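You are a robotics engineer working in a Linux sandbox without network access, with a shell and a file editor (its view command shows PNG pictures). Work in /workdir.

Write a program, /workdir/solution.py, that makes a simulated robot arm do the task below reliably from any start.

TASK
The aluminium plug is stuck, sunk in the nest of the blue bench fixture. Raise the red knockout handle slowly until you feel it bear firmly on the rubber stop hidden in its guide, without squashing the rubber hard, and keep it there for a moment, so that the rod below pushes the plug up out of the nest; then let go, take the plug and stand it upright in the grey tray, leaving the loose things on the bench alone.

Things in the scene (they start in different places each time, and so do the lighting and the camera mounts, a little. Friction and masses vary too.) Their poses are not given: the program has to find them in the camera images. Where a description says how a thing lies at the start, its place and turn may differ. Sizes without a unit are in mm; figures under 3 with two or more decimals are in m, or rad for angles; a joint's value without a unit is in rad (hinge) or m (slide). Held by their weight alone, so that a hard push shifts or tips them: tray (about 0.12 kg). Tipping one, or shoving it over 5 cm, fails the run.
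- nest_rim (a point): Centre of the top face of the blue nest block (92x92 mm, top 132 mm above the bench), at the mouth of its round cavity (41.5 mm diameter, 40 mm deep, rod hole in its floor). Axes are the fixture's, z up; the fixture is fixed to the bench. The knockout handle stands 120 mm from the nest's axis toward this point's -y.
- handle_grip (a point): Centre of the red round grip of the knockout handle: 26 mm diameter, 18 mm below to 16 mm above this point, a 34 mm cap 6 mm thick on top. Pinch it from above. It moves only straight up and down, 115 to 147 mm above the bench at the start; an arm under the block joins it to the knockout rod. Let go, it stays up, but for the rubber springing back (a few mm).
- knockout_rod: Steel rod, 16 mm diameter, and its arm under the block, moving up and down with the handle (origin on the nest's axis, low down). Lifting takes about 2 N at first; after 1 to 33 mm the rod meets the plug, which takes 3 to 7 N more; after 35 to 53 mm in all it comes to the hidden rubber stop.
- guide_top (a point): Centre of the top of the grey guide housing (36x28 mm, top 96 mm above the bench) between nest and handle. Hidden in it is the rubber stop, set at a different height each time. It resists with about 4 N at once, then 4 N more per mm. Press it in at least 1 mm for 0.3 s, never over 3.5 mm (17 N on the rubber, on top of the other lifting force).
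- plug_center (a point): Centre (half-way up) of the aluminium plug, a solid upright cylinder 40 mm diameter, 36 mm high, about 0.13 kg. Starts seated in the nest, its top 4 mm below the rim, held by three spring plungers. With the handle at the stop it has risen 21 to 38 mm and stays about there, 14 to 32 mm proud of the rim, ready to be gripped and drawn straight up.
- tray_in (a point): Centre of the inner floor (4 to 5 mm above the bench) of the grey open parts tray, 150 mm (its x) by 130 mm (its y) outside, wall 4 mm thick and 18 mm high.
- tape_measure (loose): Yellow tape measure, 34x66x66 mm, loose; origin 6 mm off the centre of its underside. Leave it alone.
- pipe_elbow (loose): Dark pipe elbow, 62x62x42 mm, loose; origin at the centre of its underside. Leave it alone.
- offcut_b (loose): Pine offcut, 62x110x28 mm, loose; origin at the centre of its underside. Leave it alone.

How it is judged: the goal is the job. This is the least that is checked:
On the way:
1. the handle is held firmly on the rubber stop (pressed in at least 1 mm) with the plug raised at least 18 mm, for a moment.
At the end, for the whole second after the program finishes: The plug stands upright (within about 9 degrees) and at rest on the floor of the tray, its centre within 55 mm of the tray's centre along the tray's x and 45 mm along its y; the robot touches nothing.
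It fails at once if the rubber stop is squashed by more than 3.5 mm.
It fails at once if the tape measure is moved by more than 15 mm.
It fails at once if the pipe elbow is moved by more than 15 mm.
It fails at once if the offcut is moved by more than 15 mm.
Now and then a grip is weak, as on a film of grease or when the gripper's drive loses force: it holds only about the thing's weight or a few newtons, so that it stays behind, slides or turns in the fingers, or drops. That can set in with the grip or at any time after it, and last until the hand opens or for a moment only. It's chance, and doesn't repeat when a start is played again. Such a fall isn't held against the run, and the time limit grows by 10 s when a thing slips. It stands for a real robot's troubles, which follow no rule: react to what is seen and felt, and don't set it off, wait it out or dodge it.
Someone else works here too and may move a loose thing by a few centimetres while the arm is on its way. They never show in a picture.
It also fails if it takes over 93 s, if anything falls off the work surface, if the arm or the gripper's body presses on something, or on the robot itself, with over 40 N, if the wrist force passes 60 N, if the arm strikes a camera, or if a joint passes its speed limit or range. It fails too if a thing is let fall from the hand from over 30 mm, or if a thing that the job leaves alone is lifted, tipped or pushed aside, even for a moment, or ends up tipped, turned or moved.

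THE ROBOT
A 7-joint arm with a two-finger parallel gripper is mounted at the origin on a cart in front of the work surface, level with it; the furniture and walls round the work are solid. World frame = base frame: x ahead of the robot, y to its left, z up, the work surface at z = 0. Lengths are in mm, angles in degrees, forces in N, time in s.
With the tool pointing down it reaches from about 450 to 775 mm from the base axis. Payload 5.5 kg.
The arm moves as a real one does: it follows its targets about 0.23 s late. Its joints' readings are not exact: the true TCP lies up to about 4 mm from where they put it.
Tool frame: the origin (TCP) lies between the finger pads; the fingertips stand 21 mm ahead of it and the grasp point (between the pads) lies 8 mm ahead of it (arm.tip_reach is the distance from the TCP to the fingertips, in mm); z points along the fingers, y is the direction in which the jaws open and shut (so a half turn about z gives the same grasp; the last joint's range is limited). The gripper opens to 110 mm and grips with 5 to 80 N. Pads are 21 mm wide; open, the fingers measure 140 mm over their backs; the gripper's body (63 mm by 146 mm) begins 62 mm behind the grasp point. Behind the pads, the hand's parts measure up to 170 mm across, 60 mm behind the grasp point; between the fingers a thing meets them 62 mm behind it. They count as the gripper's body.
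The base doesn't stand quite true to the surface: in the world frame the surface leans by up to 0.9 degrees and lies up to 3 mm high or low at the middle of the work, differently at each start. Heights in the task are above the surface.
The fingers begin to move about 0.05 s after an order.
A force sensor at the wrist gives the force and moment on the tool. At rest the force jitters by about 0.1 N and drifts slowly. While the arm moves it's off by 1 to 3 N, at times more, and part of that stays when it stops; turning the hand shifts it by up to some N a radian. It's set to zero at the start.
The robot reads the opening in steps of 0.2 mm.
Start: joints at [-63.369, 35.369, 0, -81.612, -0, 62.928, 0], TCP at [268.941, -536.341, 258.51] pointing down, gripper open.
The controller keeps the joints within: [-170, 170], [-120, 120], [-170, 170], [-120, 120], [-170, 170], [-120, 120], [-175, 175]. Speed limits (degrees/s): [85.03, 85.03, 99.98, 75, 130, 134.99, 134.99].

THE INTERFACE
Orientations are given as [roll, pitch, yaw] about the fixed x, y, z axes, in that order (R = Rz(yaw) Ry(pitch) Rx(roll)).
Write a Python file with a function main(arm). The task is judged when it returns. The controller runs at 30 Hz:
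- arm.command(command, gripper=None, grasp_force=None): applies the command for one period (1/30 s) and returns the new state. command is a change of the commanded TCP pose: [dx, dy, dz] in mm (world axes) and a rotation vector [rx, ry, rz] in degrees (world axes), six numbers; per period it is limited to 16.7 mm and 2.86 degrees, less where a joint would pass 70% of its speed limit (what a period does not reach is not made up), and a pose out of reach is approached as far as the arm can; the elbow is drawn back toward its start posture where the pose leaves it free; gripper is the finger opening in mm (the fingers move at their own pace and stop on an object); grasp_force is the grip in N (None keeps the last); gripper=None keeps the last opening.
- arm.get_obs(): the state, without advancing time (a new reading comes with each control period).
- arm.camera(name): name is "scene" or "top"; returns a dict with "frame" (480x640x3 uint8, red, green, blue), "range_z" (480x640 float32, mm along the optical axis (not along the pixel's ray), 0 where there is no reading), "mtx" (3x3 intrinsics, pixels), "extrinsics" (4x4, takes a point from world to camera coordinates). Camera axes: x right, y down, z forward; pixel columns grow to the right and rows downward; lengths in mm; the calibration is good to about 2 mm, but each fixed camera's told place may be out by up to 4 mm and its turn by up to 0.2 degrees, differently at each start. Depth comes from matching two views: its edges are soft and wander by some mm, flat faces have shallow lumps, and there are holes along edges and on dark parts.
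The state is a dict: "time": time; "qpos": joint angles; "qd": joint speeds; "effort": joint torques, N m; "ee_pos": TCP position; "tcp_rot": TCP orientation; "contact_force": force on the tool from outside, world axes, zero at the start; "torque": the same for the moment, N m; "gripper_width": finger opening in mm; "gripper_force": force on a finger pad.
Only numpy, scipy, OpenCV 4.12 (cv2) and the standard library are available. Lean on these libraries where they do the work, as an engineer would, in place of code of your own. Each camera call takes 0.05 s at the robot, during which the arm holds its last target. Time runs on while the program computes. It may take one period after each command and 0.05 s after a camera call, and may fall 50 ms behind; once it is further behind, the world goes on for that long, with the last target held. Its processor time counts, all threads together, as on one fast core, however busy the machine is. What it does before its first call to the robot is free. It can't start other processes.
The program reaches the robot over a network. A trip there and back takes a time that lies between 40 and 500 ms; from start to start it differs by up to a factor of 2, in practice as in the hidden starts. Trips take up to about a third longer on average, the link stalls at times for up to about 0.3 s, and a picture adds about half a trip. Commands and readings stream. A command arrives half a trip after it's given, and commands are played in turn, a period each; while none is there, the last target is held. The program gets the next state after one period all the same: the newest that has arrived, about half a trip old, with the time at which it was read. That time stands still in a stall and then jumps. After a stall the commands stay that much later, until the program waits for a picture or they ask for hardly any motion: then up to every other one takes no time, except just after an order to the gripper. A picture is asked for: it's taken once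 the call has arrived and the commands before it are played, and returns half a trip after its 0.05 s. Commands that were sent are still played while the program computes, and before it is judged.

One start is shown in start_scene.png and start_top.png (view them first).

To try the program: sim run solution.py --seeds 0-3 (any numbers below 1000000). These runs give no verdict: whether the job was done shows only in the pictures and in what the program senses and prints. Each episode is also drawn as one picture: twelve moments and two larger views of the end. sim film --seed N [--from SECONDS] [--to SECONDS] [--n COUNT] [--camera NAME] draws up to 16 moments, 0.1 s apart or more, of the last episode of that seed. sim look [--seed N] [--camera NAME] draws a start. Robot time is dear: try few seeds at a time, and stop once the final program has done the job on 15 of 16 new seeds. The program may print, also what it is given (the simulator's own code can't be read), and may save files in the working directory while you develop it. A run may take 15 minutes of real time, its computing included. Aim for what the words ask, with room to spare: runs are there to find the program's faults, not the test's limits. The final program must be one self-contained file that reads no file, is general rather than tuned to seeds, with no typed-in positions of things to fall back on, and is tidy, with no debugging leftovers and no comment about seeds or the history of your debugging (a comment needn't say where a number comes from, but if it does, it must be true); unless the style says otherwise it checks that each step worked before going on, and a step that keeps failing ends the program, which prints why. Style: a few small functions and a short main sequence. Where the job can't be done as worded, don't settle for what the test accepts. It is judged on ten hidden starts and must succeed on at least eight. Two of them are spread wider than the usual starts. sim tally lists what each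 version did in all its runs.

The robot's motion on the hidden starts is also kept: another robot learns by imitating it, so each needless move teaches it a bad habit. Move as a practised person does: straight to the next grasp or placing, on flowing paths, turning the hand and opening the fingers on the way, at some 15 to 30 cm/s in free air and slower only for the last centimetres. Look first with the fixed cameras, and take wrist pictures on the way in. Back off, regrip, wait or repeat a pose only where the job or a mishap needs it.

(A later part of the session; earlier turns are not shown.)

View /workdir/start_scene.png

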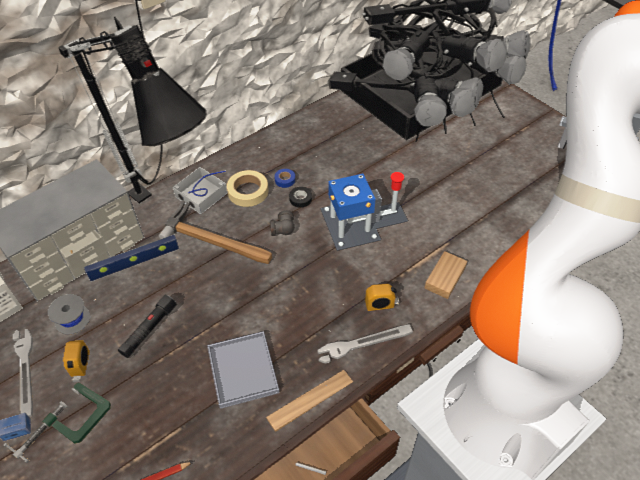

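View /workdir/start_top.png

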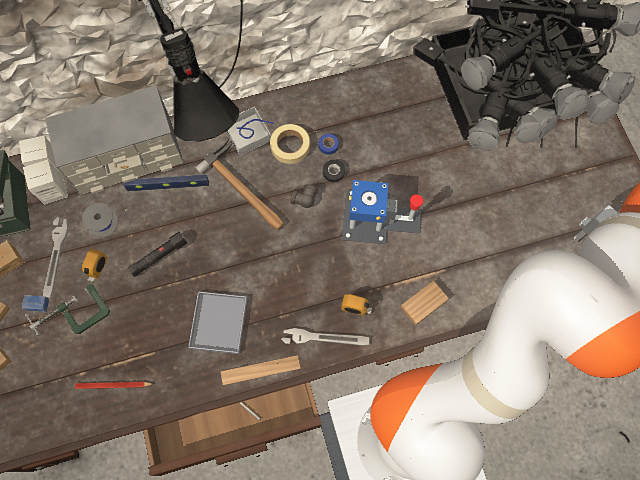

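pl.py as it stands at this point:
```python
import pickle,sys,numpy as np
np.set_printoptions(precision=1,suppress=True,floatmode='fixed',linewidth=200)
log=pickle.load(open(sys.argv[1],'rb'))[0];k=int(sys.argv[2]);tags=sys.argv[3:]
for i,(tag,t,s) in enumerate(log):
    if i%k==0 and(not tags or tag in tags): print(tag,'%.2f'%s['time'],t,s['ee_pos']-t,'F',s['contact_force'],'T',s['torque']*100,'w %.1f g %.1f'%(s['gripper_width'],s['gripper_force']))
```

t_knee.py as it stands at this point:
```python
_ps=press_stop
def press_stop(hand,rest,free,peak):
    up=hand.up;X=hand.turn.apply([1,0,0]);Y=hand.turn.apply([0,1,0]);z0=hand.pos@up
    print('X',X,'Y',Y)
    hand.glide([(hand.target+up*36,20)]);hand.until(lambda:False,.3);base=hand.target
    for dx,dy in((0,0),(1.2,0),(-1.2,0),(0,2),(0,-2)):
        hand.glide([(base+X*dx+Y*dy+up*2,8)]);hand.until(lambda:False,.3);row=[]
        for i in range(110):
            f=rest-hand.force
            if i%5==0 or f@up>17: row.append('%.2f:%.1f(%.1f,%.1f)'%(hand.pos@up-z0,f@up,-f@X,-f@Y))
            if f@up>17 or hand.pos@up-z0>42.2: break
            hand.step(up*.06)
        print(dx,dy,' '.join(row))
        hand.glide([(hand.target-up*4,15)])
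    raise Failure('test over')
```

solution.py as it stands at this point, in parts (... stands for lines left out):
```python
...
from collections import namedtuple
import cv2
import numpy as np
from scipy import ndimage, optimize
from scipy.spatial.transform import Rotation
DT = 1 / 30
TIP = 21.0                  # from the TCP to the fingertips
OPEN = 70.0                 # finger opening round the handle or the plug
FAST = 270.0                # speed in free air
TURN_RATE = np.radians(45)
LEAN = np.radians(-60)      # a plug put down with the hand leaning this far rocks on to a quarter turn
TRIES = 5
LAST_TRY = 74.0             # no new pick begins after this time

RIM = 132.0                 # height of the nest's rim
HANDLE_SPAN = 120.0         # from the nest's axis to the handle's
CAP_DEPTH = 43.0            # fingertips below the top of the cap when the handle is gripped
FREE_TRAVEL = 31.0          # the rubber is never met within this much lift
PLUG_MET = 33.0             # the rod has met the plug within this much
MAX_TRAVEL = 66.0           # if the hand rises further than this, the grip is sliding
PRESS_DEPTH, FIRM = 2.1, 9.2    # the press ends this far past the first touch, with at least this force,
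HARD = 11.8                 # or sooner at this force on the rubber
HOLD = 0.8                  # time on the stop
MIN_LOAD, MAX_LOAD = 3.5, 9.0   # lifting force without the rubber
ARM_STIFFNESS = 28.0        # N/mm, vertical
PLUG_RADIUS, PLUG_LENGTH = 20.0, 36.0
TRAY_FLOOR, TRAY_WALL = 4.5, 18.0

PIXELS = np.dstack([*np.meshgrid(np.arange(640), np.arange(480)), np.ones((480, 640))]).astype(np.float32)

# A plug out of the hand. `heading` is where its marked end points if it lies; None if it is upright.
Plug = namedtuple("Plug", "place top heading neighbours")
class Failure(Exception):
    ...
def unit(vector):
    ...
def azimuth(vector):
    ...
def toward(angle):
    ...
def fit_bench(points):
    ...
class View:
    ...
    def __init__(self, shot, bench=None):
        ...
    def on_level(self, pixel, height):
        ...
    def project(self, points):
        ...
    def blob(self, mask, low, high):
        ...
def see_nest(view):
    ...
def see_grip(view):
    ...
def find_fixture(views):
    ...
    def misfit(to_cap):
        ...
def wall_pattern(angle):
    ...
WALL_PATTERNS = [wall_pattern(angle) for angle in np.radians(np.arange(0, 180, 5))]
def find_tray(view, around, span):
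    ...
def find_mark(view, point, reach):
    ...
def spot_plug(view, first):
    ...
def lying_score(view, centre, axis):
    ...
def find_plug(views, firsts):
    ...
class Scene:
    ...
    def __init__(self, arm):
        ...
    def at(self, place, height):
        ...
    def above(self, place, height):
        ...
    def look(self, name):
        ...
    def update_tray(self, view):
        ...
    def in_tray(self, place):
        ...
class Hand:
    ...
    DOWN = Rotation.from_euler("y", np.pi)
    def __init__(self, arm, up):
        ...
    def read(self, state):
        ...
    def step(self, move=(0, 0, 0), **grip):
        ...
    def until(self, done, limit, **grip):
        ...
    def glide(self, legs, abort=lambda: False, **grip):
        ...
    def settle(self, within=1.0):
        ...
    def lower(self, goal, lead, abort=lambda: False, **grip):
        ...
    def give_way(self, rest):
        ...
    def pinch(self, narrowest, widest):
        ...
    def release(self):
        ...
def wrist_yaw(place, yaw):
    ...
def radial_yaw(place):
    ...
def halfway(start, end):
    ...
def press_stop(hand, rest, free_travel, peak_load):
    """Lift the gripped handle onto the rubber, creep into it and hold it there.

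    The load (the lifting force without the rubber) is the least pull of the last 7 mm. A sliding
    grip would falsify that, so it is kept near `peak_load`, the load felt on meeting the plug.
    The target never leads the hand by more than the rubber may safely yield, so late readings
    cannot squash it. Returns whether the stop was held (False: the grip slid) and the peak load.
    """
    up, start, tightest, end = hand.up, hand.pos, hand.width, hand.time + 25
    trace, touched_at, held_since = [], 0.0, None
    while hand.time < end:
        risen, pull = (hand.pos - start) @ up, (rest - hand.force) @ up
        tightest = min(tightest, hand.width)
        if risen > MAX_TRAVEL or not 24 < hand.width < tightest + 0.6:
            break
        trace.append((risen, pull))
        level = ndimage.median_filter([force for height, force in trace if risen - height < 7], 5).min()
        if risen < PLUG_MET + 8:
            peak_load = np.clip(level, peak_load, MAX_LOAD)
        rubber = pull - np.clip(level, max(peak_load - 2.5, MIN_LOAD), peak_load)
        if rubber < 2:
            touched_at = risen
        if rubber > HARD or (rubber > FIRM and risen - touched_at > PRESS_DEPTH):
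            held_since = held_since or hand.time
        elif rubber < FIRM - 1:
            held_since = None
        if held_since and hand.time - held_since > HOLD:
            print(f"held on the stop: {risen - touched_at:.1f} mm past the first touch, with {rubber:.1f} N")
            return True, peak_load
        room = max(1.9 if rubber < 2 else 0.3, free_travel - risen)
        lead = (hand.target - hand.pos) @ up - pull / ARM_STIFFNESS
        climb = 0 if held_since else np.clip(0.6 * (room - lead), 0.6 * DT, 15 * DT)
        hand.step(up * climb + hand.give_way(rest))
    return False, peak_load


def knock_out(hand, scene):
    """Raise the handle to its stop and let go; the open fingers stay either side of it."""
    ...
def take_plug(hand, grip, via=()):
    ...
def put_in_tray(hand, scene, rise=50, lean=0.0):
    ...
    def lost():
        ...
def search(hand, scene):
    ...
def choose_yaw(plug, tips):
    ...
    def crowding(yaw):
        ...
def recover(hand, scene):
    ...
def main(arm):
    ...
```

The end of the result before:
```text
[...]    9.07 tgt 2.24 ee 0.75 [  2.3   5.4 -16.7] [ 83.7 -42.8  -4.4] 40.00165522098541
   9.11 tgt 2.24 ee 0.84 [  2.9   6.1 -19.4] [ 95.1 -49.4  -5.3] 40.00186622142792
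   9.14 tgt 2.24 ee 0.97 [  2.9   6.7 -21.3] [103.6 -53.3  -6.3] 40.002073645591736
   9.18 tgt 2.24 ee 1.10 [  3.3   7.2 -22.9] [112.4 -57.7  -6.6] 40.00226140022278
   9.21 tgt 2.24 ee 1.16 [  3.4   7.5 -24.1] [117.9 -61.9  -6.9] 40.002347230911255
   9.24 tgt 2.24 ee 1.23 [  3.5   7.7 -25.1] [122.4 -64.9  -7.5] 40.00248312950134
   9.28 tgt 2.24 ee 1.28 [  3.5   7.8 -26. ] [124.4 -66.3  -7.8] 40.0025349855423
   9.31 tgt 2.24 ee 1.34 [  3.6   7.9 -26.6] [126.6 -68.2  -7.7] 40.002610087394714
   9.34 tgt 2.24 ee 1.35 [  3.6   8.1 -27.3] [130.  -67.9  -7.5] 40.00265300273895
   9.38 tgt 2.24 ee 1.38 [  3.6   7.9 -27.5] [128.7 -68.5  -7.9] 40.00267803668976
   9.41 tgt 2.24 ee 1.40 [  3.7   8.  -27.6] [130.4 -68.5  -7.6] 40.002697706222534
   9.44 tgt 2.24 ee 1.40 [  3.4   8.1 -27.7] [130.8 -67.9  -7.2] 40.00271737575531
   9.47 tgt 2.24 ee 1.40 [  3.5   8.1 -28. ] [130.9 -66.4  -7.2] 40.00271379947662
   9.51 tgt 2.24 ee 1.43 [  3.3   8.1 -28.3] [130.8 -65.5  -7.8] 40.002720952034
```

```bash
cd /workdir; cat > t_knee.py <<'E'
def press_stop(hand,rest,free,peak):
    up=hand.up;X=hand.turn.apply([1,0,0]);Y=hand.turn.apply([0,1,0]);z0=hand.pos@up
    pull=lambda:(rest-hand.force)@up
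    def shot():
        hand.until(lambda:False,.5);print('shot %.2f %.1f'%(hand.pos@up-z0,pull()))
        for _ in range(3): hand.arm.camera('scene')
    hand.glide([(hand.target+up*41,20)]);shot()
    hand.glide([(hand.target+up*3.5,5)]);shot()
    for F in(6,11,17):
        while pull()<F and hand.pos@up-z0<49: hand.step(up*.03)
        shot()
    hand.glide([(hand.target-up*.5,5)]);base=hand.target;row=[]
    for i in range(180):
        a=i/60*2*np.pi;r=1.3*i/180;hand.step(base+r*(np.cos(a)*X+1.5*np.sin(a)*Y)-hand.target)
        f=rest-hand.force
        if i%6==0: row.append('%.2f:%.1f(%.1f,%.1f)'%(hand.pos@up-z0,f@up,-f@X,-f@Y))
    print(' '.join(row));hand.glide([(base,5)]);shot()
    raise Failure('test over')
E
cat solution.py wrap.py t_knee.py | sed 's#data/L#data/K#' > dev.py; sim run dev.py --seeds 143; ls data/K*
```

```text
seed 143: ran (23.32 s)
  peaks (forces smoothed over 0.04 s; joint_speed as a share of its limit): {'wrist_N': 22.3, 'joint_speed': 0.35}
  printed:
    shot 40.72 4.9
    shot 44.28 4.7
    shot 45.93 9.1
    shot 46.23 13.8
    shot 46.58 19.9
    46.53:18.1(4.5,3.6) 46.36:13.9(3.6,2.9) 46.30:12.6(3.0,2.4) 46.30:12.3(2.8,2.0) 46.26:12.2(3.4,1.4) 46.26:12.5(3.6,1.5) 46.27:13.0(4.0,2.3) 46.27:13.4(4.6,3.5) 46.29:13.8(4.1,4.4) 46.31:13.4(3.1,5.1) 46.33:12.3(1.4,4.2) 46.34:11.2(0.2,2.6) 46.32:10.3(0.1,0.5) 46.28:10.3(0.9,-1.3) 46.23:11.3(2.9,-1.7) 46.20:13.0(5.5,-0.5) 46.18:14.9(7.2,2.0) 46.23:15.8(7.3,5.2) 46.30:16.1(5.9,7.6) 46.33:14.6(3.0,7.9) 46.42:11.9(-0.7,6.3) 46.41:9.8(-2.7,2.8) 46.33:8.6(-2.8,-1.0) 46.29:8.5(-1.0,-4.5) 46.18:10.5(3.3,-5.1) 46.10:13.4(7.3,-2.8) 46.11:15.9(10.0,2.1) 46.21:17.6(10.1,6.9) 46.29:17.6(7.7,10.7) 46.43:15.2(2.9,11.5)
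    shot 46.30 12.6
    stopped: test over
    /workdir/data/K532.pkl
seed 143 drawn, picture: /workdir/pics/film_38_143.png
1 run
data/K507.pkl
data/K532.pkl
```

```bash
cd /workdir; python3 - <<'E'
import pickle,numpy as np,cv2
from scipy import ndimage as ni
np.set_printoptions(precision=2,suppress=True)
log,sh=pickle.load(open('data/K532.pkl','rb'))
F=[np.mean([c['frame'] for _,_,c in sh[2+3*k:5+3*k]],0).astype('f4') for k in range(6)];c=sh[2][2]
def px(p):
    q=c['mtx']@(c['extrinsics']@[*p,1])[:3];return q[:2]/q[2]
import solution as S
v=S.View(sh[0][2]);n=S.see_nest(v);print(n,'px/mm z',px(n+[0,0,1])-px(n),'y',px(n+[0,1,0])-px(n))
def shift(a,b,p,r):
    u,w=np.int32(px(p));A=cv2.GaussianBlur(a.mean(2),(0,0),.8);B=cv2.GaussianBlur(b.mean(2),(0,0),.8);gy,gx=np.gradient((A+B)/2);s=np.s_[w-r:w+r+1,u-r:u+r+1]
    return np.linalg.lstsq(np.c_[gx[s].ravel(),gy[s].ravel()],(A-B)[s].ravel(),rcond=None)[0]
for k in range(1,6):
    print(k,'plug',shift(F[k-1],F[k],n+[0,0,21],9),'block',shift(F[k-1],F[k],n+[-40,40,-15],9),'bench',shift(F[k-1],F[k],n+[150,200,-132],25))
u,w=np.int32(px(n));s=np.s_[w-40:w+55,u-35:u+75]
cv2.imwrite('z.png',cv2.resize(np.hstack([F[4][s][...,::-1],128+3*(F[4]-F[2])[s]]).clip(0,255).astype('u1'),None,fx=8,fy=8,interpolation=0))
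E
```

View /workdir/z.png

```text
[520.34  82.75 131.39] px/mm z [-0.01 -0.27] y [-0.33  0.22]
1 plug [-0.06 -1.09] block [0. 0.] bench [-0.01  0.  ]
2 plug [ 0.02 -0.4 ] block [-0.  0.] bench [-0.  0.]
3 plug [-0.03 -0.  ] block [-0. -0.] bench [ 0. -0.]
4 plug [-0.03 -0.01] block [0. 0.] bench [-0.  0.]
5 plug [0.01 0.01] block [0. 0.] bench [ 0.01 -0.  ]
```

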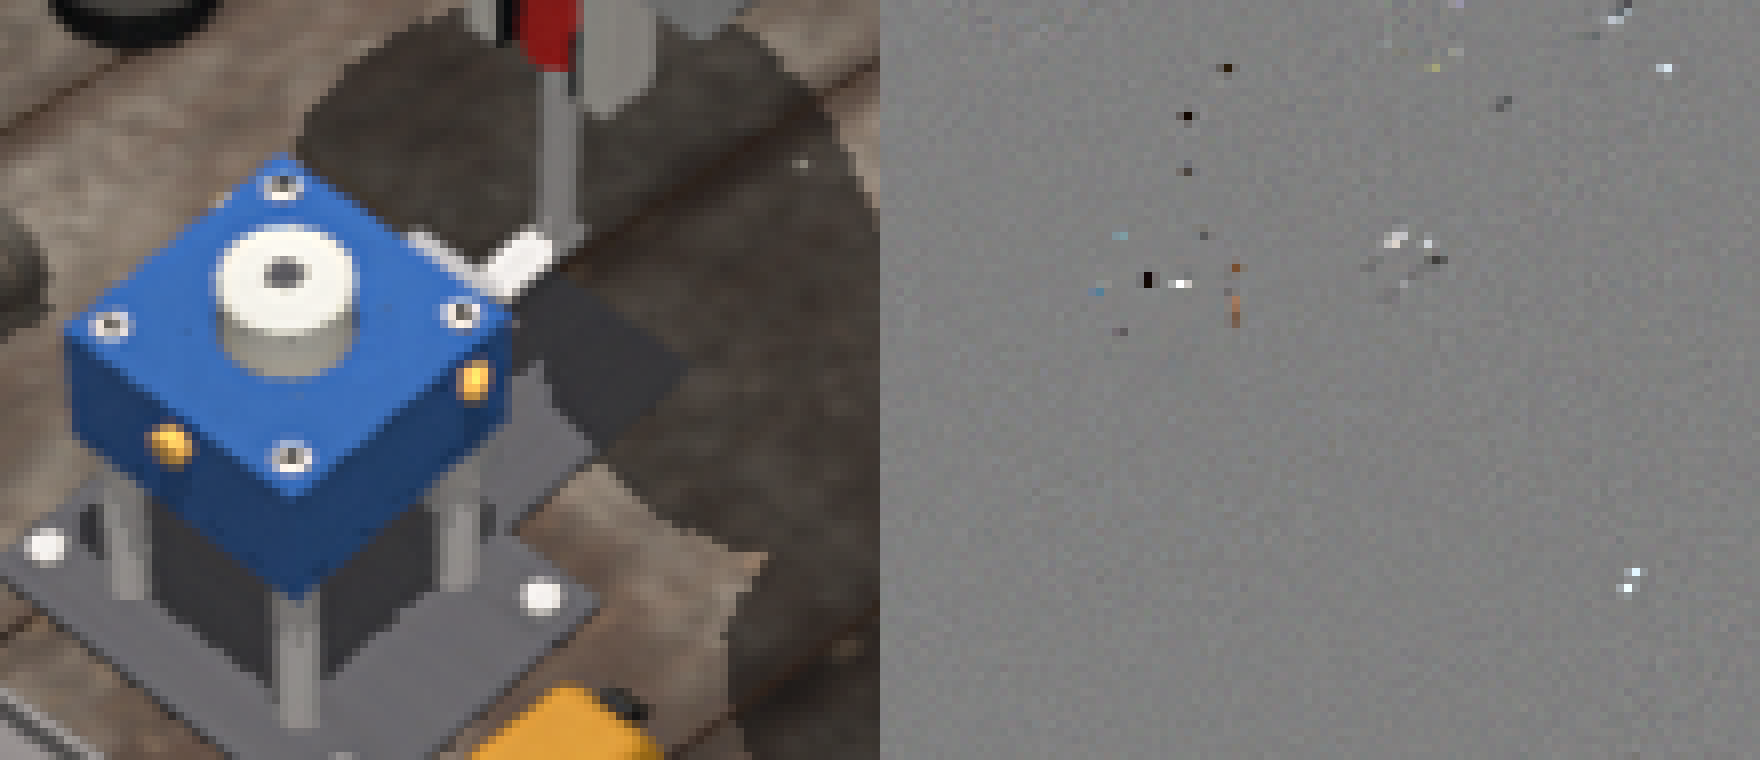

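```bash
cd /workdir; python3 - <<'E'
s=open('solution.py').read()
def rep(a,b):
    global s
    assert s.count(a)==1,a
    s=s.replace(a,b)
rep('''        if rubber < 2:
            touched_at''','''        if rubber < TOUCH:
            touched_at''')
rep('''            print(f"held on the stop: {risen - touched_at:.1f} mm past the first touch, with {rubber:.1f} N")
''','''            pressed = risen - touched_at - (rubber - TOUCH) / HANDLE_STIFFNESS
            print(f"held on the stop with {rubber:.1f} N, the rubber pressed in about {pressed:.1f} mm")
            if pressed < 1:
                print("warning: the stop went rigid short of 1 mm; it is not safe to pull harder")
''')
rep('''        room = max(1.9 if rubber < 2 else 0.3, free_travel - risen)
        lead = (hand.target - hand.pos) @ up - pull / ARM_STIFFNESS
        climb = 0 if held_since else np.clip(0.6 * (room - lead), 0.6 * DT, 15 * DT)
        hand.step(up * climb + hand.give_way(rest))
''','''        lead = (hand.target - hand.pos) @ up - pull / ARM_STIFFNESS
        room = max(1.9 if rubber < TOUCH else 0.3, free_travel - risen) - lead
        if room < -0.7:
            climb = room + 0.3      # first touch: take back the lead
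        else:
            climb = 0 if held_since else np.clip(0.6 * room, 0.7 * DT, 15 * DT)
        hand.step(up * climb + hand.give_way(rest))
''')
a=s.index("PRESS_DEPTH, FIRM");b=s.index("PLUG_RADIUS,")
s=s[:a]+'''TOUCH = 2.5                 # extra force that marks the first touch on the rubber
PRESS_DEPTH = 2.3           # the press ends this far past the first touch ...
FIRM, HARD = 9.2, 12.0      # ... if the rubber bears FIRM by then, or sooner if it bears HARD
HOLD = 0.8                  # time on the stop
MIN_LOAD, MAX_LOAD = 3.5, 9.0                   # lifting force without the rubber
ARM_STIFFNESS, HANDLE_STIFFNESS = 28.0, 16.0    # N/mm, vertical
'''+s[b:]
open('solution.py','w').write(s)
E
cat solution.py wrap.py | sed 's#data/L#data/J#' > dev.py; for s in 143 15; do sim run dev.py --seeds $s | grep -v -e drawn -e '^1 run'; done; for f in data/J*; do python3 pl.py $f 3 press_stop:knock_out | tail -30 | cut -c22-100;echo; done; cat solution.py
```

```text
seed 143: ran (18.51 s)
  peaks (forces smoothed over 0.04 s; joint_speed as a share of its limit): {'wrist_N': 21.93, 'joint_speed': 0.35}
  printed:
    held on the stop with 13.2 N, the rubber pressed in about 0.1 mm
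    warning: the stop went rigid short of 1 mm; it is not safe to pull harder
    done: the plug stands upright in the tray
    /workdir/data/J532.pkl
seed 15: ran (19.92 s)
  peaks (forces smoothed over 0.04 s; joint_speed as a share of its limit): {'wrist_N': 21.32, 'joint_speed': 0.45}
  printed:
    held on the stop with 10.5 N, the rubber pressed in about 2.3 mm
    done: the plug stands upright in the tray
    /workdir/data/J460.pkl
7.65 [ 459.9 -158.4  173.5] [ 0.0  0.1 -1.7] F [ 1.9  0.4 -4.4] T [21.7 -4.9 31
7.76 [ 459.9 -158.4  174.1] [-0.0  0.2 -1.7] F [ 2.0  0.4 -4.6] T [22.7 -4.9 31
7.86 [ 459.9 -158.4  174.7] [ 0.0  0.2 -1.7] F [ 2.4  0.3 -4.5] T [23.5 -5.6 30
7.95 [ 459.9 -158.4  175.3] [-0.0  0.2 -1.8] F [ 2.0  0.3 -4.7] T [22.1 -5.5 30
8.05 [ 459.9 -158.4  175.9] [-0.0  0.2 -1.8] F [ 1.8  0.7 -4.6] T [22.8 -5.9 31
8.15 [ 459.9 -158.4  176.5] [ 0.0  0.1 -1.8] F [ 1.9  0.6 -4.6] T [23.6 -5.6 32
8.25 [ 459.9 -158.4  177.1] [ 0.0  0.1 -1.8] F [ 2.0  0.5 -4.6] T [23.7 -5.0 30
8.36 [ 459.9 -158.4  177.7] [-0.0  0.1 -1.7] F [ 2.0  0.5 -4.4] T [21.5 -4.7 31
8.45 [ 459.9 -158.4  177.1] [-0.0  0.2 -0.6] F [ 2.9  1.7 -7.6] T [ 42.4 -22.1 
8.55 [ 459.9 -158.4  177.4] [-0.0  0.3 -0.4] F [ 3.2  1.9 -8.5] T [ 46.4 -25.2 
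8.65 [ 459.9 -158.4  177.6] [-0.0  0.2 -0.6] F [ 3.1  2.1 -8.5] T [ 45.7 -24.5 
8.75 [ 459.9 -158.4  177.7] [-0.1  0.3 -0.6] F [ 3.3  2.1 -8.8] T [ 47.5 -28.8 
8.85 [ 459.9 -158.4  177.8] [-0.0  0.3 -0.6] F [ 3.4  2.2 -9.1] T [ 49.3 -27.5 
8.95 [ 459.9 -158.4  178.0] [-0.1  0.3 -0.6] F [ 3.4  2.4 -9.5] T [ 50.4 -29.5 
9.05 [ 459.9 -158.4  178.1] [-0.1  0.3 -0.6] F [ 3.5  2.5 -9.6] T [ 53.0 -30.9 
9.16 [ 459.9 -158.4  178.3] [-0.0  0.3 -0.6] F [  3.8   2.7 -10.1] T [ 56.1 -33
9.25 [ 459.9 -158.4  178.4] [-0.1  0.3 -0.7] F [  3.6   2.9 -10.6] T [ 58.3 -36
9.35 [ 459.9 -158.4  178.5] [-0.1  0.3 -0.7] F [  4.0   3.0 -11.3] T [ 62.0 -37
9.45 [ 459.9 -158.4  178.7] [-0.1  0.3 -0.7] F [  3.9   3.3 -11.8] T [ 65.0 -41
9.55 [ 459.9 -158.4  178.8] [-0.1  0.4 -0.7] F [  4.2   3.3 -12.6] T [ 68.3 -43
9.66 [ 459.9 -158.4  179.0] [-0.1  0.4 -0.7] F [  4.3   3.7 -13.0] T [ 70.7 -46
9.75 [ 459.9 -158.4  179.1] [-0.0  0.4 -0.7] F [  4.3   3.7 -13.4] T [ 74.1 -48
9.85 [ 459.9 -158.4  179.2] [-0.1  0.4 -0.7] F [  4.6   4.2 -13.9] T [ 77.3 -51
9.95 [ 459.9 -158.4  179.2] [-0.1  0.4 -0.5] F [  4.6   4.3 -14.4] T [ 80.0 -53
10.05 [ 459.9 -158.4  179.2] [-0.1  0.4 -0.4] F [  4.9   4.5 -14.6] T [ 81.0 -5
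10.15 [ 459.8 -158.4  179.2] [-0.1  0.4 -0.4] F [  4.7   4.4 -14.7] T [ 81.6 -5
10.25 [ 459.8 -158.4  179.2] [-0.1  0.4 -0.4] F [  4.7   4.3 -14.7] T [ 81.3 -5
10.35 [ 459.8 -158.4  179.2] [-0.1  0.4 -0.4] F [  4.9   4.5 -15.0] T [ 82.0 -5
10.45 [ 459.8 -158.4  179.2] [-0.1  0.4 -0.4] F [  4.8   4.5 -14.9] T [ 81.9 -5
10.55 [ 459.8 -158.4  179.2] [-0.1  0.4 -0.4] F [  4.7   4.6 -14.7] T [ 80.7 -5

6.96 [531.9 -35.8 163.2] [-0.0  0.1 -1.7] F [ 1.3  1.3 -5.1] T [ 20.4 -17.5  -1
7.06 [531.9 -35.8 163.8] [-0.0  0.1 -1.7] F [ 1.3  1.0 -5.2] T [ 19.8 -17.4  -1
7.16 [531.9 -35.8 164.4] [-0.0  0.1 -1.7] F [ 1.0  1.2 -4.8] T [ 20.2 -16.0   0
7.26 [531.9 -35.8 164.9] [-0.0  0.1 -1.8] F [ 0.9  1.1 -4.9] T [ 19.1 -16.4  -1
7.36 [531.8 -35.8 165.5] [-0.0  0.1 -1.7] F [ 1.0  1.2 -4.8] T [ 19.7 -17.8  -1
7.46 [531.8 -35.8 166.1] [-0.0  0.1 -1.8] F [ 1.2  0.9 -4.7] T [ 19.0 -17.3  -1
7.56 [531.8 -35.9 166.7] [-0.0  0.1 -1.7] F [ 1.0  1.0 -4.8] T [ 18.9 -18.4  -1
7.66 [531.8 -35.9 167.3] [-0.1  0.1 -1.8] F [ 1.0  0.8 -4.9] T [ 18.6 -18.0  -1
7.76 [531.8 -35.9 167.9] [-0.0  0.1 -1.7] F [ 1.2  1.0 -4.9] T [ 18.9 -19.2  -1
7.86 [531.8 -35.9 168.5] [-0.0  0.1 -1.7] F [ 1.2  1.1 -4.6] T [ 19.2 -19.0  -0
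7.96 [531.8 -35.9 169.0] [-0.0  0.1 -1.7] F [ 1.3  1.1 -4.9] T [ 18.7 -18.8  -1
8.06 [531.8 -35.9 169.6] [-0.1  0.1 -1.8] F [ 1.1  1.0 -5.1] T [ 19.6 -19.2  -0
8.16 [531.8 -35.9 170.2] [-0.0  0.1 -1.7] F [ 1.2  1.0 -4.9] T [ 20.0 -18.7  -1
8.26 [531.8 -35.9 170.8] [-0.0  0.1 -1.7] F [ 1.1  1.0 -4.8] T [ 19.8 -19.8  -1
8.36 [531.8 -35.9 171.4] [-0.0  0.1 -1.7] F [ 1.3  0.9 -5.1] T [ 18.5 -19.2  -2
8.46 [531.8 -35.9 172.0] [-0.0  0.1 -1.8] F [ 0.9  0.9 -5.1] T [ 18.2 -18.9  -1
8.56 [531.8 -35.9 172.6] [-0.1  0.1 -1.8] F [ 1.3  1.1 -5.0] T [ 19.7 -20.9  -1
8.66 [531.8 -35.9 173.1] [-0.0  0.1 -1.7] F [ 1.3  1.0 -5.0] T [ 19.6 -19.6  -1
8.76 [531.8 -35.9 173.7] [-0.0  0.1 -1.8] F [ 1.2  1.0 -5.2] T [ 18.6 -19.3  -0
8.86 [531.8 -35.9 174.3] [-0.0  0.1 -1.7] F [ 1.0  1.1 -4.9] T [ 20.1 -20.1  -1
8.96 [531.8 -35.9 173.8] [-0.1  0.2 -0.7] F [  1.7   3.3 -10.6] T [ 53.1 -28.3 
9.06 [531.8 -35.9 174.1] [-0.3  0.3 -0.6] F [  2.4   5.3 -16.7] T [ 82.4 -46.3 
9.16 [531.9 -35.9 174.1] [-0.3  0.3 -0.5] F [  2.9   4.8 -17.1] T [ 77.9 -50.0 
9.26 [531.9 -35.9 174.1] [-0.3  0.3 -0.5] F [  2.8   4.8 -17.4] T [ 79.8 -48.7 
9.36 [531.9 -35.9 174.1] [-0.3  0.4 -0.5] F [  2.4   4.9 -17.9] T [ 78.4 -46.1 
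9.46 [531.9 -35.9 174.1] [-0.3  0.4 -0.5] F [  2.4   4.8 -17.9] T [ 78.5 -45.5 
9.56 [531.9 -35.9 174.1] [-0.3  0.3 -0.5] F [  2.4   4.8 -17.8] T [ 78.3 -44.2 
9.66 [531.9 -35.9 174.1] [-0.3  0.3 -0.5] F [  2.4   4.8 -17.8] T [ 76.9 -44.5 
9.76 [531.9 -35.9 174.1] [-0.3  0.4 -0.5] F [  2.3   4.8 -18.0] T [ 78.6 -46.1 
9.86 [531.9 -35.9 174.1] [-0.3  0.3 -0.5] F [  2.4   4.7 -17.9] T [ 78.1 -45.8 

"""Knock the plug out of the fixture's nest with the red handle and stand it in the tray.

Lengths are in mm, forces in N, times in s, angles in rad. "Height" means above the bench,
and a "place" is an (x, y) on it.
"""
from collections import namedtuple

import cv2
import numpy as np
from scipy import ndimage, optimize
from scipy.spatial.transform import Rotation

DT = 1 / 30
TIP = 21.0                  # from the TCP to the fingertips
OPEN = 70.0                 # finger opening round the handle or the plug
FAST = 270.0                # speed in free air
TURN_RATE = np.radians(45)
LEAN = np.radians(-60)      # a plug put down with the hand leaning this far rocks on to a quarter turn
TRIES = 5
LAST_TRY = 74.0             # no new pick begins after this time

RIM = 132.0                 # height of the nest's rim
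HANDLE_SPAN = 120.0         # from the nest's axis to the handle's
CAP_DEPTH = 43.0            # fingertips below the top of the cap when the handle is gripped
FREE_TRAVEL = 31.0          # the rubber is never met within this much lift
PLUG_MET = 33.0             # the rod has met the plug within this much
MAX_TRAVEL = 66.0           # if the hand rises further than this, the grip is sliding
TOUCH = 2.5                 # extra force that marks the first touch on the rubber
PRESS_DEPTH = 2.3           # the press ends this far past the first touch ...
FIRM, HARD = 9.2, 12.0      # ... if the rubber bears FIRM by then, or sooner if it bears HARD
HOLD = 0.8                  # time on the stop
MIN_LOAD, MAX_LOAD = 3.5, 9.0                   # lifting force without the rubber
ARM_STIFFNESS, HANDLE_STIFFNESS = 28.0, 16.0    # N/mm, vertical
PLUG_RADIUS, PLUG_LENGTH = 20.0, 36.0
TRAY_FLOOR, TRAY_WALL = 4.5, 18.0

PIXELS = np.dstack([*np.meshgrid(np.arange(640), np.arange(480)), np.ones((480, 640))]).astype(np.float32)

# A plug out of the hand. `heading` is where its marked end points if it lies; None if it is upright.
Plug = namedtuple("Plug", "place top heading neighbours")


class Failure(Exception):
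    """A step that cannot be made to work."""


def unit(vector):
    return vector / np.linalg.norm(vector)


def azimuth(vector):
    return np.arctan2(vector[1], vector[0])


def toward(angle):
    return np.array([np.cos(angle), np.sin(angle), 0.0])


# ---------------------------------------------------------------- seeing

def fit_bench(points):
    """The plane whose product with (x, y, z, 1) is the height; z = 0 if too little of the bench shows."""
    if len(points) < 500:
        return np.array([0.0, 0.0, 1.0, 0.0])
    basis = np.c_[points[:, :2], np.ones(len(points))]
    keep = np.ones(len(points), bool)
    for _ in range(6):
        fit = np.linalg.lstsq(basis[keep], points[keep, 2], rcond=None)[0]
        miss = points[:, 2] - basis @ fit
        keep = abs(miss) < 2.2 * miss[keep].std()
    return np.array([-fit[0], -fit[1], 1.0, -fit[2]])


class View:
    """One picture, with each pixel's point in the world (the camera's, if it has no depth) and height."""

    def __init__(self, shot, bench=None):
        self.hue, self.sat, self.val = cv2.split(cv2.cvtColor(shot["frame"], cv2.COLOR_RGB2HSV))
        self.shade = np.log(shot["frame"][..., 2] + np.float32(30))
        pose = np.linalg.inv(shot["extrinsics"])
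        self.eye, self.to_ray = pose[:3, 3], pose[:3, :3] @ np.linalg.inv(shot["mtx"])
        self.xyz = cv2.transform(PIXELS * shot["range_z"][..., None], np.c_[self.to_ray, self.eye])
        x, y, z = cv2.split(self.xyz)
        self.near = (shot["range_z"] > 0) & (x > 230) & (x * x + y * y < 850 ** 2)
        self.bench_points = self.xyz[self.near & (abs(z) < 25)][::7].astype(float)
        self.bench = fit_bench(self.bench_points) if bench is None else bench
        self.height = cv2.transform(self.xyz, self.bench[None])

    def on_level(self, pixel, height):
        """The world point seen at a pixel, given its height."""
        ray = self.to_ray @ [*pixel[:2], 1]
        return self.eye + ray * (height - self.bench @ [*self.eye, 1]) / (ray @ self.bench[:3])

    def project(self, points):
        scaled = ((points - self.eye) @ np.linalg.inv(self.to_ray).T).astype(np.float32)
        return scaled[..., :2] / scaled[..., 2:]

    def blob(self, mask, low, high):
        """The connected part of the mask with the most pixels between two heights, or None."""
        _, labels = cv2.connectedComponents(mask.astype(np.uint8))
        votes = np.bincount(labels[mask & self.near & (self.height > low) & (self.height < high)], minlength=1)
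        return labels == votes.argmax() if votes.max() >= 25 else None


def see_nest(view):
    """The centre of the nest's rim, from the seated plug's face within the blue block, or None."""
    block = view.blob((view.hue > 95) & (view.hue < 122) & (view.sat > 75), RIM - 15, RIM + 15)
    plug = None if block is None else view.blob(ndimage.binary_fill_holes(block) & ~block, RIM - 20, RIM + 15)
    return None if plug is None else view.on_level(PIXELS[plug].mean(0), RIM - 2) + [0, 0, 2]


def see_grip(view):
    """The direction from the camera to the red grip and the rough height of its top, or None."""
    red = view.blob(((view.hue < 8) | (view.hue > 171)) & (view.sat > 125), 100, 225)
    hidden = cv2.morphologyEx((view.height > 350).astype(np.uint8), cv2.MORPH_OPEN, np.ones((25, 25)))
    if red is None or cv2.dilate(hidden, np.ones((5, 5)))[red].any():
        return None
    return unit(view.to_ray @ PIXELS[red].mean(0)), np.percentile(view.height[red & view.near], 90)


def find_fixture(views):
    """The nest's place and the vector from its rim's centre to the top of the handle's cap, or None.

    Each camera's ray to the grip is taken relative to where it sees the nest, which cancels its offset.
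    """
    nests = [(view, nest) for view in views if (nest := see_nest(view)) is not None]
    grips = [(nest - view.eye, *grip) for view, nest in nests if (grip := see_grip(view))]
    if not grips:
        return None

    def misfit(to_cap):
        errors = [np.hypot(*to_cap[:2]) - HANDLE_SPAN]
        for to_nest, ray, height in grips:
            # The more obliquely the grip is seen, the further below the cap lies the middle of its outline.
            middle = to_cap - [0, 0, 4.5 + 13.5 * np.hypot(*ray[:2])]
            errors += [*np.cross(to_nest + middle, ray), (RIM + to_cap[2] - height) / 4]
        return errors

    to_nest, ray, height = grips[0]
    fit = optimize.least_squares(misfit, ray * (to_nest[2] + height - RIM) / ray[2] - to_nest)
    if abs(fit.fun).max() > 5 or not -10 < fit.x[2] < 50:
        return None
    return np.mean([nest[:2] for _, nest in nests], 0), fit.x


def wall_pattern(angle):
    """Matched filter for the tray's wall, on a 3 mm grid."""
    u, v = np.mgrid[-38:39, -38:39] * 3.0
    c, s = np.cos(angle), np.sin(angle)
    outward = np.maximum(abs(c * u + s * v) - 73, abs(c * v - s * u) - 63)
    wall, beside = abs(outward) < 3.5, abs(abs(outward) - 11) < 3.5
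    return (wall / wall.sum() - beside / beside.sum()).astype(np.float32)


WALL_PATTERNS = [wall_pattern(angle) for angle in np.radians(np.arange(0, 180, 5))]


def find_tray(view, around, span):
    """The tray's place within `span` of `around`, or None. Part of the tray may be hidden."""
    cells = int(span / 3) + 38
    x, y = np.mgrid[-cells:cells + 1, -cells:cells + 1] * 3.0 + np.reshape(around, (2, 1, 1))
    a, b, _, d = view.bench
    where = view.project(np.dstack([x, y, TRAY_WALL - 4 - a * x - b * y - d]))
    low = (view.near & (abs(view.height - 8) < 20)).astype(np.float32)
    weight, height = (cv2.remap(image, where, None, cv2.INTER_LINEAR) for image in (low, low * view.height))
    level = cv2.blur(height, (11, 11)) / (cv2.blur(weight, (11, 11)) + 1e-3)
    ridges = np.clip(height - weight * level, -4, 5)
    score = np.max([cv2.matchTemplate(ridges, pattern, cv2.TM_CCORR) for pattern in WALL_PATTERNS], 0)
    row, column = np.add(np.unravel_index(score.argmax(), score.shape), 38)
    return np.array([x[row, column], y[row, column]]) if score.max() > 3.4 else None


def find_mark(view, point, reach):
    """The pixel of the dark spot on the plug's top face within `reach` pixels of a point, or None."""
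    corner = np.round(view.project(point)) - reach
    patch = cv2.getRectSubPix(view.shade, (2 * reach + 9,) * 2, (corner + reach).tolist())
    ring = cv2.circle(np.zeros((9, 9), np.uint8), (4, 4), 4, 1)
    contrast = (ndimage.percentile_filter(patch, 25, footprint=ring) - cv2.GaussianBlur(patch, (3, 3), 0))[4:-4, 4:-4]
    return corner + np.unravel_index(contrast.argmax(), contrast.shape)[::-1] if contrast.max() > 0.2 else None


def spot_plug(view, first):
    """The pixels of a pale thing that stands out where nothing did in the first picture, or None."""
    new = (cv2.medianBlur(view.height - first.height, 5) > 10) & (view.height < RIM + 50) & view.near & (view.sat < 70)
    new = cv2.morphologyEx(cv2.medianBlur(new.astype(np.uint8), 3), cv2.MORPH_OPEN, np.ones((6, 6)))
    _, labels = cv2.connectedComponents(new)
    brightness = np.bincount(labels.ravel(), (view.val * new).ravel())
    return labels == brightness.argmax() if brightness.max() > 6000 else None


def lying_score(view, centre, axis):
    """The share of the shading round `centre` that a plug lying along `axis` explains.

    The model, drawn at twice the picture's scale, has one free brightness for the visible end,
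    for each strip along the side and for each sector of the surroundings.
    """
    pixel = view.project(centre)
< truncated lines 273-348 >
...place, height)

    def look(self, name):
        return View(self.arm.camera(name), self.first[name].bench)

    def update_tray(self, view):
        tray = find_tray(view, self.tray, 80)
        if tray is not None and np.linalg.norm(tray - self.tray) > 8:
            print("the tray has been moved by", np.round(tray - self.tray))
            self.tray = tray

    def in_tray(self, place):
        return np.linalg.norm(place[:2] - self.tray) < 35


# ---------------------------------------------------------------- moving

class Hand:
    """The gripper: its latest readings, the pose commanded so far, and its basic moves.

    Its angles are roll, lean (about the jaws) and yaw, from pointing straight down at the bench.
    At yaw 0 the jaws open along y, and the last joint is at the base's angle less the yaw.
    """
    DOWN = Rotation.from_euler("y", np.pi)

    def __init__(self, arm, up):
        self.arm, self.up = arm, up
        self.level = Rotation.from_rotvec(np.cross([0, 0, 1], up))
        self.read(arm.get_obs())
        self.target, self.turn = self.pos, self.true_turn
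        self.angles = (self.level.inv() * self.turn * self.DOWN).as_euler("xyz")

    def read(self, state):
        self.time, self.pos, self.force = state["time"], state["ee_pos"], state["contact_force"]
        self.width = state["gripper_width"]
        self.true_turn = Rotation.from_euler("xyz", state["tcp_rot"], degrees=True)

    def step(self, move=(0, 0, 0), **grip):
        """One control period: shift the target by `move` and turn it toward self.angles."""
        wanted = self.level * Rotation.from_euler("xyz", self.angles) * self.DOWN
        spin = np.clip((wanted * self.turn.inv()).as_rotvec(degrees=True), -1.6, 1.6)
        self.read(self.arm.command([*move, *spin], **grip))
        self.target, self.turn = self.target + move, Rotation.from_rotvec(spin, degrees=True) * self.turn

    def until(self, done, limit, **grip):
        """Hold the target until done(), for at most `limit` seconds; tells whether it is done."""
        for _ in range(round(limit / DT)):
            if done():
                return True
            self.step(**grip)
        return False

    def glide(self, legs, abort=lambda: False, **grip):
        """Flow through legs (point, speed[, lean, yaw]) with rounded corners; False if aborted."""
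        poses, times = [np.r_[self.target, self.angles]], [0.0]
        for point, speed, *aim in legs:
            poses.append(np.r_[point, (0, *aim) if aim else poses[-1][3:]])
            distance, angle = np.linalg.norm((poses[-1] - poses[-2]).reshape(2, 3), axis=1)
            times.append(times[-1] + max(distance / speed, angle / TURN_RATE))
        ticks = np.arange(-2 * DT, times[-1] + 2 * DT, DT)
        path = np.column_stack([np.interp(ticks, times, column) for column in np.transpose(poses)])
        path = ndimage.convolve1d(path, np.hanning(15) / 7, axis=0, mode="nearest")
        rest = self.force
        for pose in [*path, poses[-1]]:
            self.angles = pose[3:]
            self.step(pose[:3] - self.target, **grip)
            if np.linalg.norm(self.force - rest) > 25:
                self.step(self.pos - self.target)
                raise Failure(f"the hand ran into something at {np.round(self.pos)}")
            if abort():
                return False
        return True

    def settle(self, within=1.0):
        """Wait for the arm to catch up, making good any step that the controller cut short."""
        goal = self.target
        for _ in range(2):
            if self.until(lambda: np.linalg.norm(self.pos - goal) < within, 1.5):
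                return
            self.target, self.turn = self.pos, self.true_turn
            self.glide([(goal, 60)])
        raise Failure(f"the arm does not reach {np.round(goal)}")

    def lower(self, goal, lead, abort=lambda: False, **grip):
        """Feel down to the level of `goal` or to a touch, the target at most `lead` below the hand."""
        rest, end = self.force, self.time + 8
        while (self.pos - goal) @ self.up > 0.7 and self.time < end:
            behind = (self.pos - self.target) @ self.up
            if (self.force - rest) @ self.up > 4 or abort():
                self.step(self.up * (behind + 1))
                return
            room = min(lead - behind, (self.target - goal) @ self.up)
            self.step(-self.up * np.clip(room, 0, lead / 5), **grip)

    def give_way(self, rest):
        """A step along the jaws that relieves the sideways force of an off-centre grip."""
        jaws = self.turn.apply([0, 1, 0])
        push = (self.force - rest) @ jaws
        if abs(push) < 1:
            return np.zeros(3)
        return jaws * 0.25 * ((push - np.sign(push)) / 7 + (self.pos - self.target) @ jaws)

    def pinch(self, narrowest, widest):
        """Close gently, centre on the thing by feel, then grip firmly; True if its width is right."""
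        rest, steady = self.force, 0
        for _ in range(60):
            width, time = self.width, self.time
            self.step(self.give_way(rest), gripper=0, grasp_force=10)
            centred = abs((self.force - rest) @ self.turn.apply([0, 1, 0])) < 4
            stopped = self.time > time and self.width < widest and abs(self.width - width) < 0.3
            steady = steady + 1 if centred and stopped else 0
            if steady == 2:
                break
        for _ in range(3):
            self.step(self.give_way(rest), grasp_force=40)
        return narrowest < self.width < widest

    def release(self):
        if not self.until(lambda: self.width > OPEN - 10, 3.0, gripper=OPEN):
            raise Failure("the fingers do not open")


def wrist_yaw(place, yaw):
    """The same yaw, written within the last joint's range for a hand at `place`."""
    return azimuth(place) + np.clip((yaw - azimuth(place) + np.pi) % (2 * np.pi) - np.pi, -2.9, 2.9)


def radial_yaw(place):
    """The yaw at which the jaws open along the line from the base."""
    return azimuth(place) - np.pi / 2


def halfway(start, end):
    """The middle of a move, as high as its higher end, and pushed outward if too near the base."""
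    middle = np.r_[(start[:2] + end[:2]) / 2, max(start[2], end[2])]
    middle[:2] *= max(1, min(470, np.hypot(*start[:2]), np.hypot(*end[:2])) / np.hypot(*middle[:2]))
    return middle


# ---------------------------------------------------------------- the job

def press_stop(hand, rest, free_travel, peak_load):
    """Lift the gripped handle onto the rubber, creep into it and hold it there.

    The load (the lifting force without the rubber) is the least pull of the last 7 mm. A sliding
    grip would falsify that, so it is kept near `peak_load`, the load felt on meeting the plug.
    The target never leads the hand by more than the rubber may safely yield, so late readings
    cannot squash it. Returns whether the stop was held (False: the grip slid) and the peak load.
    """
    up, start, tightest, end = hand.up, hand.pos, hand.width, hand.time + 25
    trace, touched_at, held_since = [], 0.0, None
    while hand.time < end:
        risen, pull = (hand.pos - start) @ up, (rest - hand.force) @ up
        tightest = min(tightest, hand.width)
        if risen > MAX_TRAVEL or not 24 < hand.width < tightest + 0.6:
            break
        trace.append((risen, pull))
        level = ndimage.median_filter([force for height, force in trace if risen - height < 7], 5).min()
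        if risen < PLUG_MET + 8:
            peak_load = np.clip(level, peak_load, MAX_LOAD)
        rubber = pull - np.clip(level, max(peak_load - 2.5, MIN_LOAD), peak_load)
        if rubber < TOUCH:
            touched_at = risen
        if rubber > HARD or (rubber > FIRM and risen - touched_at > PRESS_DEPTH):
            held_since = held_since or hand.time
        elif rubber < FIRM - 1:
            held_since = None
        if held_since and hand.time - held_since > HOLD:
            pressed = risen - touched_at - (rubber - TOUCH) / HANDLE_STIFFNESS
            print(f"held on the stop with {rubber:.1f} N, the rubber pressed in about {pressed:.1f} mm")
            if pressed < 1:
                print("warning: the stop went rigid short of 1 mm; it is not safe to pull harder")
            return True, peak_load
        lead = (hand.target - hand.pos) @ up - pull / ARM_STIFFNESS
        room = max(1.9 if rubber < TOUCH else 0.3, free_travel - risen) - lead
        if room < -0.7:
            climb = room + 0.3      # first touch: take back the lead
        else:
            climb = 0 if held_since else np.clip(0.6 * room, 0.7 * DT, 15 * DT)
        hand.step(up * climb + hand.give_way(rest))
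    return False, peak_load


def knock_out(hand, scene):
    """Raise the handle to its stop and let go; the open fingers stay either side of it."""
    up, yaw = scene.up, hand.angles[2]
    yaw += (azimuth(scene.to_cap) - yaw + np.pi / 2) % np.pi - np.pi / 2
    cap = scene.at(scene.nest, RIM) + scene.to_cap
    grip = cap + up * (TIP - CAP_DEPTH)
    hand.glide([(cap + up * (TIP + 30), FAST, 0, yaw), (grip + up * 15, 160), (grip, 80)], gripper=OPEN)
    free_travel, peak_load = FREE_TRAVEL, MIN_LOAD
    for _ in range(TRIES):
        hand.settle()
        rest, start, held = hand.force, hand.target, False
        if hand.pinch(24, 36):
            scene.nest = scene.nest + (hand.target - start)[:2]
            held, peak_load = press_stop(hand, rest, free_travel, peak_load)
        hand.release()
        if held:
            return
        print("the grip on the handle did not hold: gripping it again")
        free_travel = 0
        hand.glide([(hand.target - up * np.clip((hand.target - grip) @ up, 0, 7), 80)])
    raise Failure("the handle cannot be brought onto its stop")


def take_plug(hand, grip, via=()):
    """Bring the TCP to `grip`, the last bit by feel, and close on the plug; True if it is gripped."""
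    hand.glide([*via, (grip + hand.up * 5, 170)], gripper=OPEN)
    hand.settle(within=6)
    hand.lower(grip, lead=1.8)
    hand.settle()
    return hand.pinch(33, 56)


def put_in_tray(hand, scene, rise=50, lean=0.0):
    """Draw the plug up by `rise`, carry it over and set it down; True if it is seen upright there."""
    def lost():
        return hand.width < 30

    up, yaw = scene.up, radial_yaw(scene.tray)
    speed, height = (180, 150) if lean else (FAST, 90)
    clear, high = hand.target + up * rise, scene.above(scene.tray, height + 50)
    legs = [(hand.target + up * 15, 70), (clear, 160),
            (halfway(clear, high), speed, 0, (hand.angles[2] + yaw) / 2), (high, speed, 0, yaw),
            (scene.above(scene.tray, height), 200)]
    if hand.glide(legs, abort=lost):
        scene.update_tray(scene.look("scene"))
        floor = scene.at(scene.tray, TRAY_FLOOR)
        if lean:
            hand.glide([(floor + up * 110, 100, lean, yaw)], abort=lost)
            hand.settle(within=4)
        if hand.glide([(floor + up * 60, 120)], abort=lost):
            # A light grip lets the plug slide in the fingers on touching, which keeps the force low.
            hand.lower(floor + up * 29, lead=7, abort=lost, grasp_force=10)
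    if lost():
        print("the plug has slipped out of the fingers")
        hand.step(up * 10)
        return False
    hand.release()
    hand.glide([(hand.target + up * (90 if lean else 45), 200), (scene.above(scene.tray, 165), 230, 0, yaw)])
    hand.settle(within=12)
    view = scene.look("scene")
    mark = find_mark(view, floor + up * PLUG_LENGTH, 6)
    return mark is not None and abs(view.height[int(mark[1]), int(mark[0])] - TRAY_FLOOR - PLUG_LENGTH) < 10


def search(hand, scene):
    """Move the arm out of the cameras' way and find the plug at rest."""
    park = scene.above(scene.nest, 270)
    rise = hand.target + scene.up * max(park[2] - 25 - hand.target[2], 0)
    yaw = radial_yaw(park)
    hand.glide([(rise, 200), (halfway(rise, park), 220, 0, (hand.angles[2] + yaw) / 2), (park, 220, 0, yaw)],
               gripper=OPEN)
    hand.settle(within=5)
    before = None
    for _ in range(2 * TRIES):
        views = [scene.look(name) for name in scene.first]
        plug = find_plug(views, scene.first.values())
        if plug and before and np.linalg.norm(plug.place - before.place) < 3:
            scene.update_tray(views[0])
            return plug
        before = plug
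    raise Failure("cannot see the plug at rest anywhere")


def choose_yaw(plug, tips):
    """A yaw that leaves the hand room round the plug: across its axis if it lies, where possible."""
    def crowding(yaw):
        local = (plug.neighbours - [*plug.place, tips]) @ Rotation.from_euler("z", yaw).as_matrix()
        across, along, height = abs(local[:, 0]), abs(local[:, 1]), local[:, 2]
        fingers = (across < 15) & (along < 55) & (height > 4)
        return np.sum(fingers | ((across < 38) & (along < 90) & (height > 66)))

    best = radial_yaw(plug.place) if plug.heading is None else plug.heading
    yaws = best + np.radians([0, 15, -15, 90, 75, -75, 30, -30, 60, -60, 45, -45])
    yaw = min(yaws, key=lambda yaw: max(crowding(yaw), 5))
    if crowding(yaw) > 40:
        raise Failure("there is no room for the hand round the plug")
    return wrist_yaw(plug.place, yaw)


def recover(hand, scene):
    """After a mishap: find the plug, pick it up and put it in the tray; True once it is upright there."""
    plug = search(hand, scene)
    if plug.heading is None and scene.in_tray(plug.place):
        return True
    print(f"the plug is {'upright' if plug.heading is None else 'not upright'} at {np.round(plug.place)}")
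    if hand.time > LAST_TRY:
        raise Failure("there is no time left to pick the plug up again")
    if not 410 < np.linalg.norm(plug.place) < 775:
        raise Failure("the plug is out of reach")
    from_nest = np.linalg.norm(plug.place - scene.nest)
    if from_nest < 20 and plug.top > RIM:
        return take_plug(hand, scene.at(scene.nest, RIM + TIP + 5)) and put_in_tray(hand, scene)
    tips = max(plug.top - 25, 14)
    over = scene.above(plug.place, 260)
    via = [(over, FAST, 0, choose_yaw(plug, tips)), (scene.at(plug.place, tips + TIP + 60), 220)]
    if not take_plug(hand, scene.at(plug.place, tips + TIP), via):
        return False
    by_its_side = abs(hand.width - 2 * PLUG_RADIUS) < 2
    rise = (240 if from_nest < 200 else 120) - tips
    return put_in_tray(hand, scene, rise, LEAN if plug.heading is not None and by_its_side else 0.0)


def main(arm):
    try:
        scene = Scene(arm)
        hand = Hand(arm, scene.up)
        knock_out(hand, scene)
        done = take_plug(hand, scene.at(scene.nest, RIM + TIP + 6.5)) and put_in_tray(hand, scene)
        if not (done or any(recover(hand, scene) for _ in range(TRIES))):
            raise Failure("the plug does not stand in the tray after several tries")
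        print("done: the plug stands upright in the tray")
    except Failure as why:
        print("stopped:", why)
```

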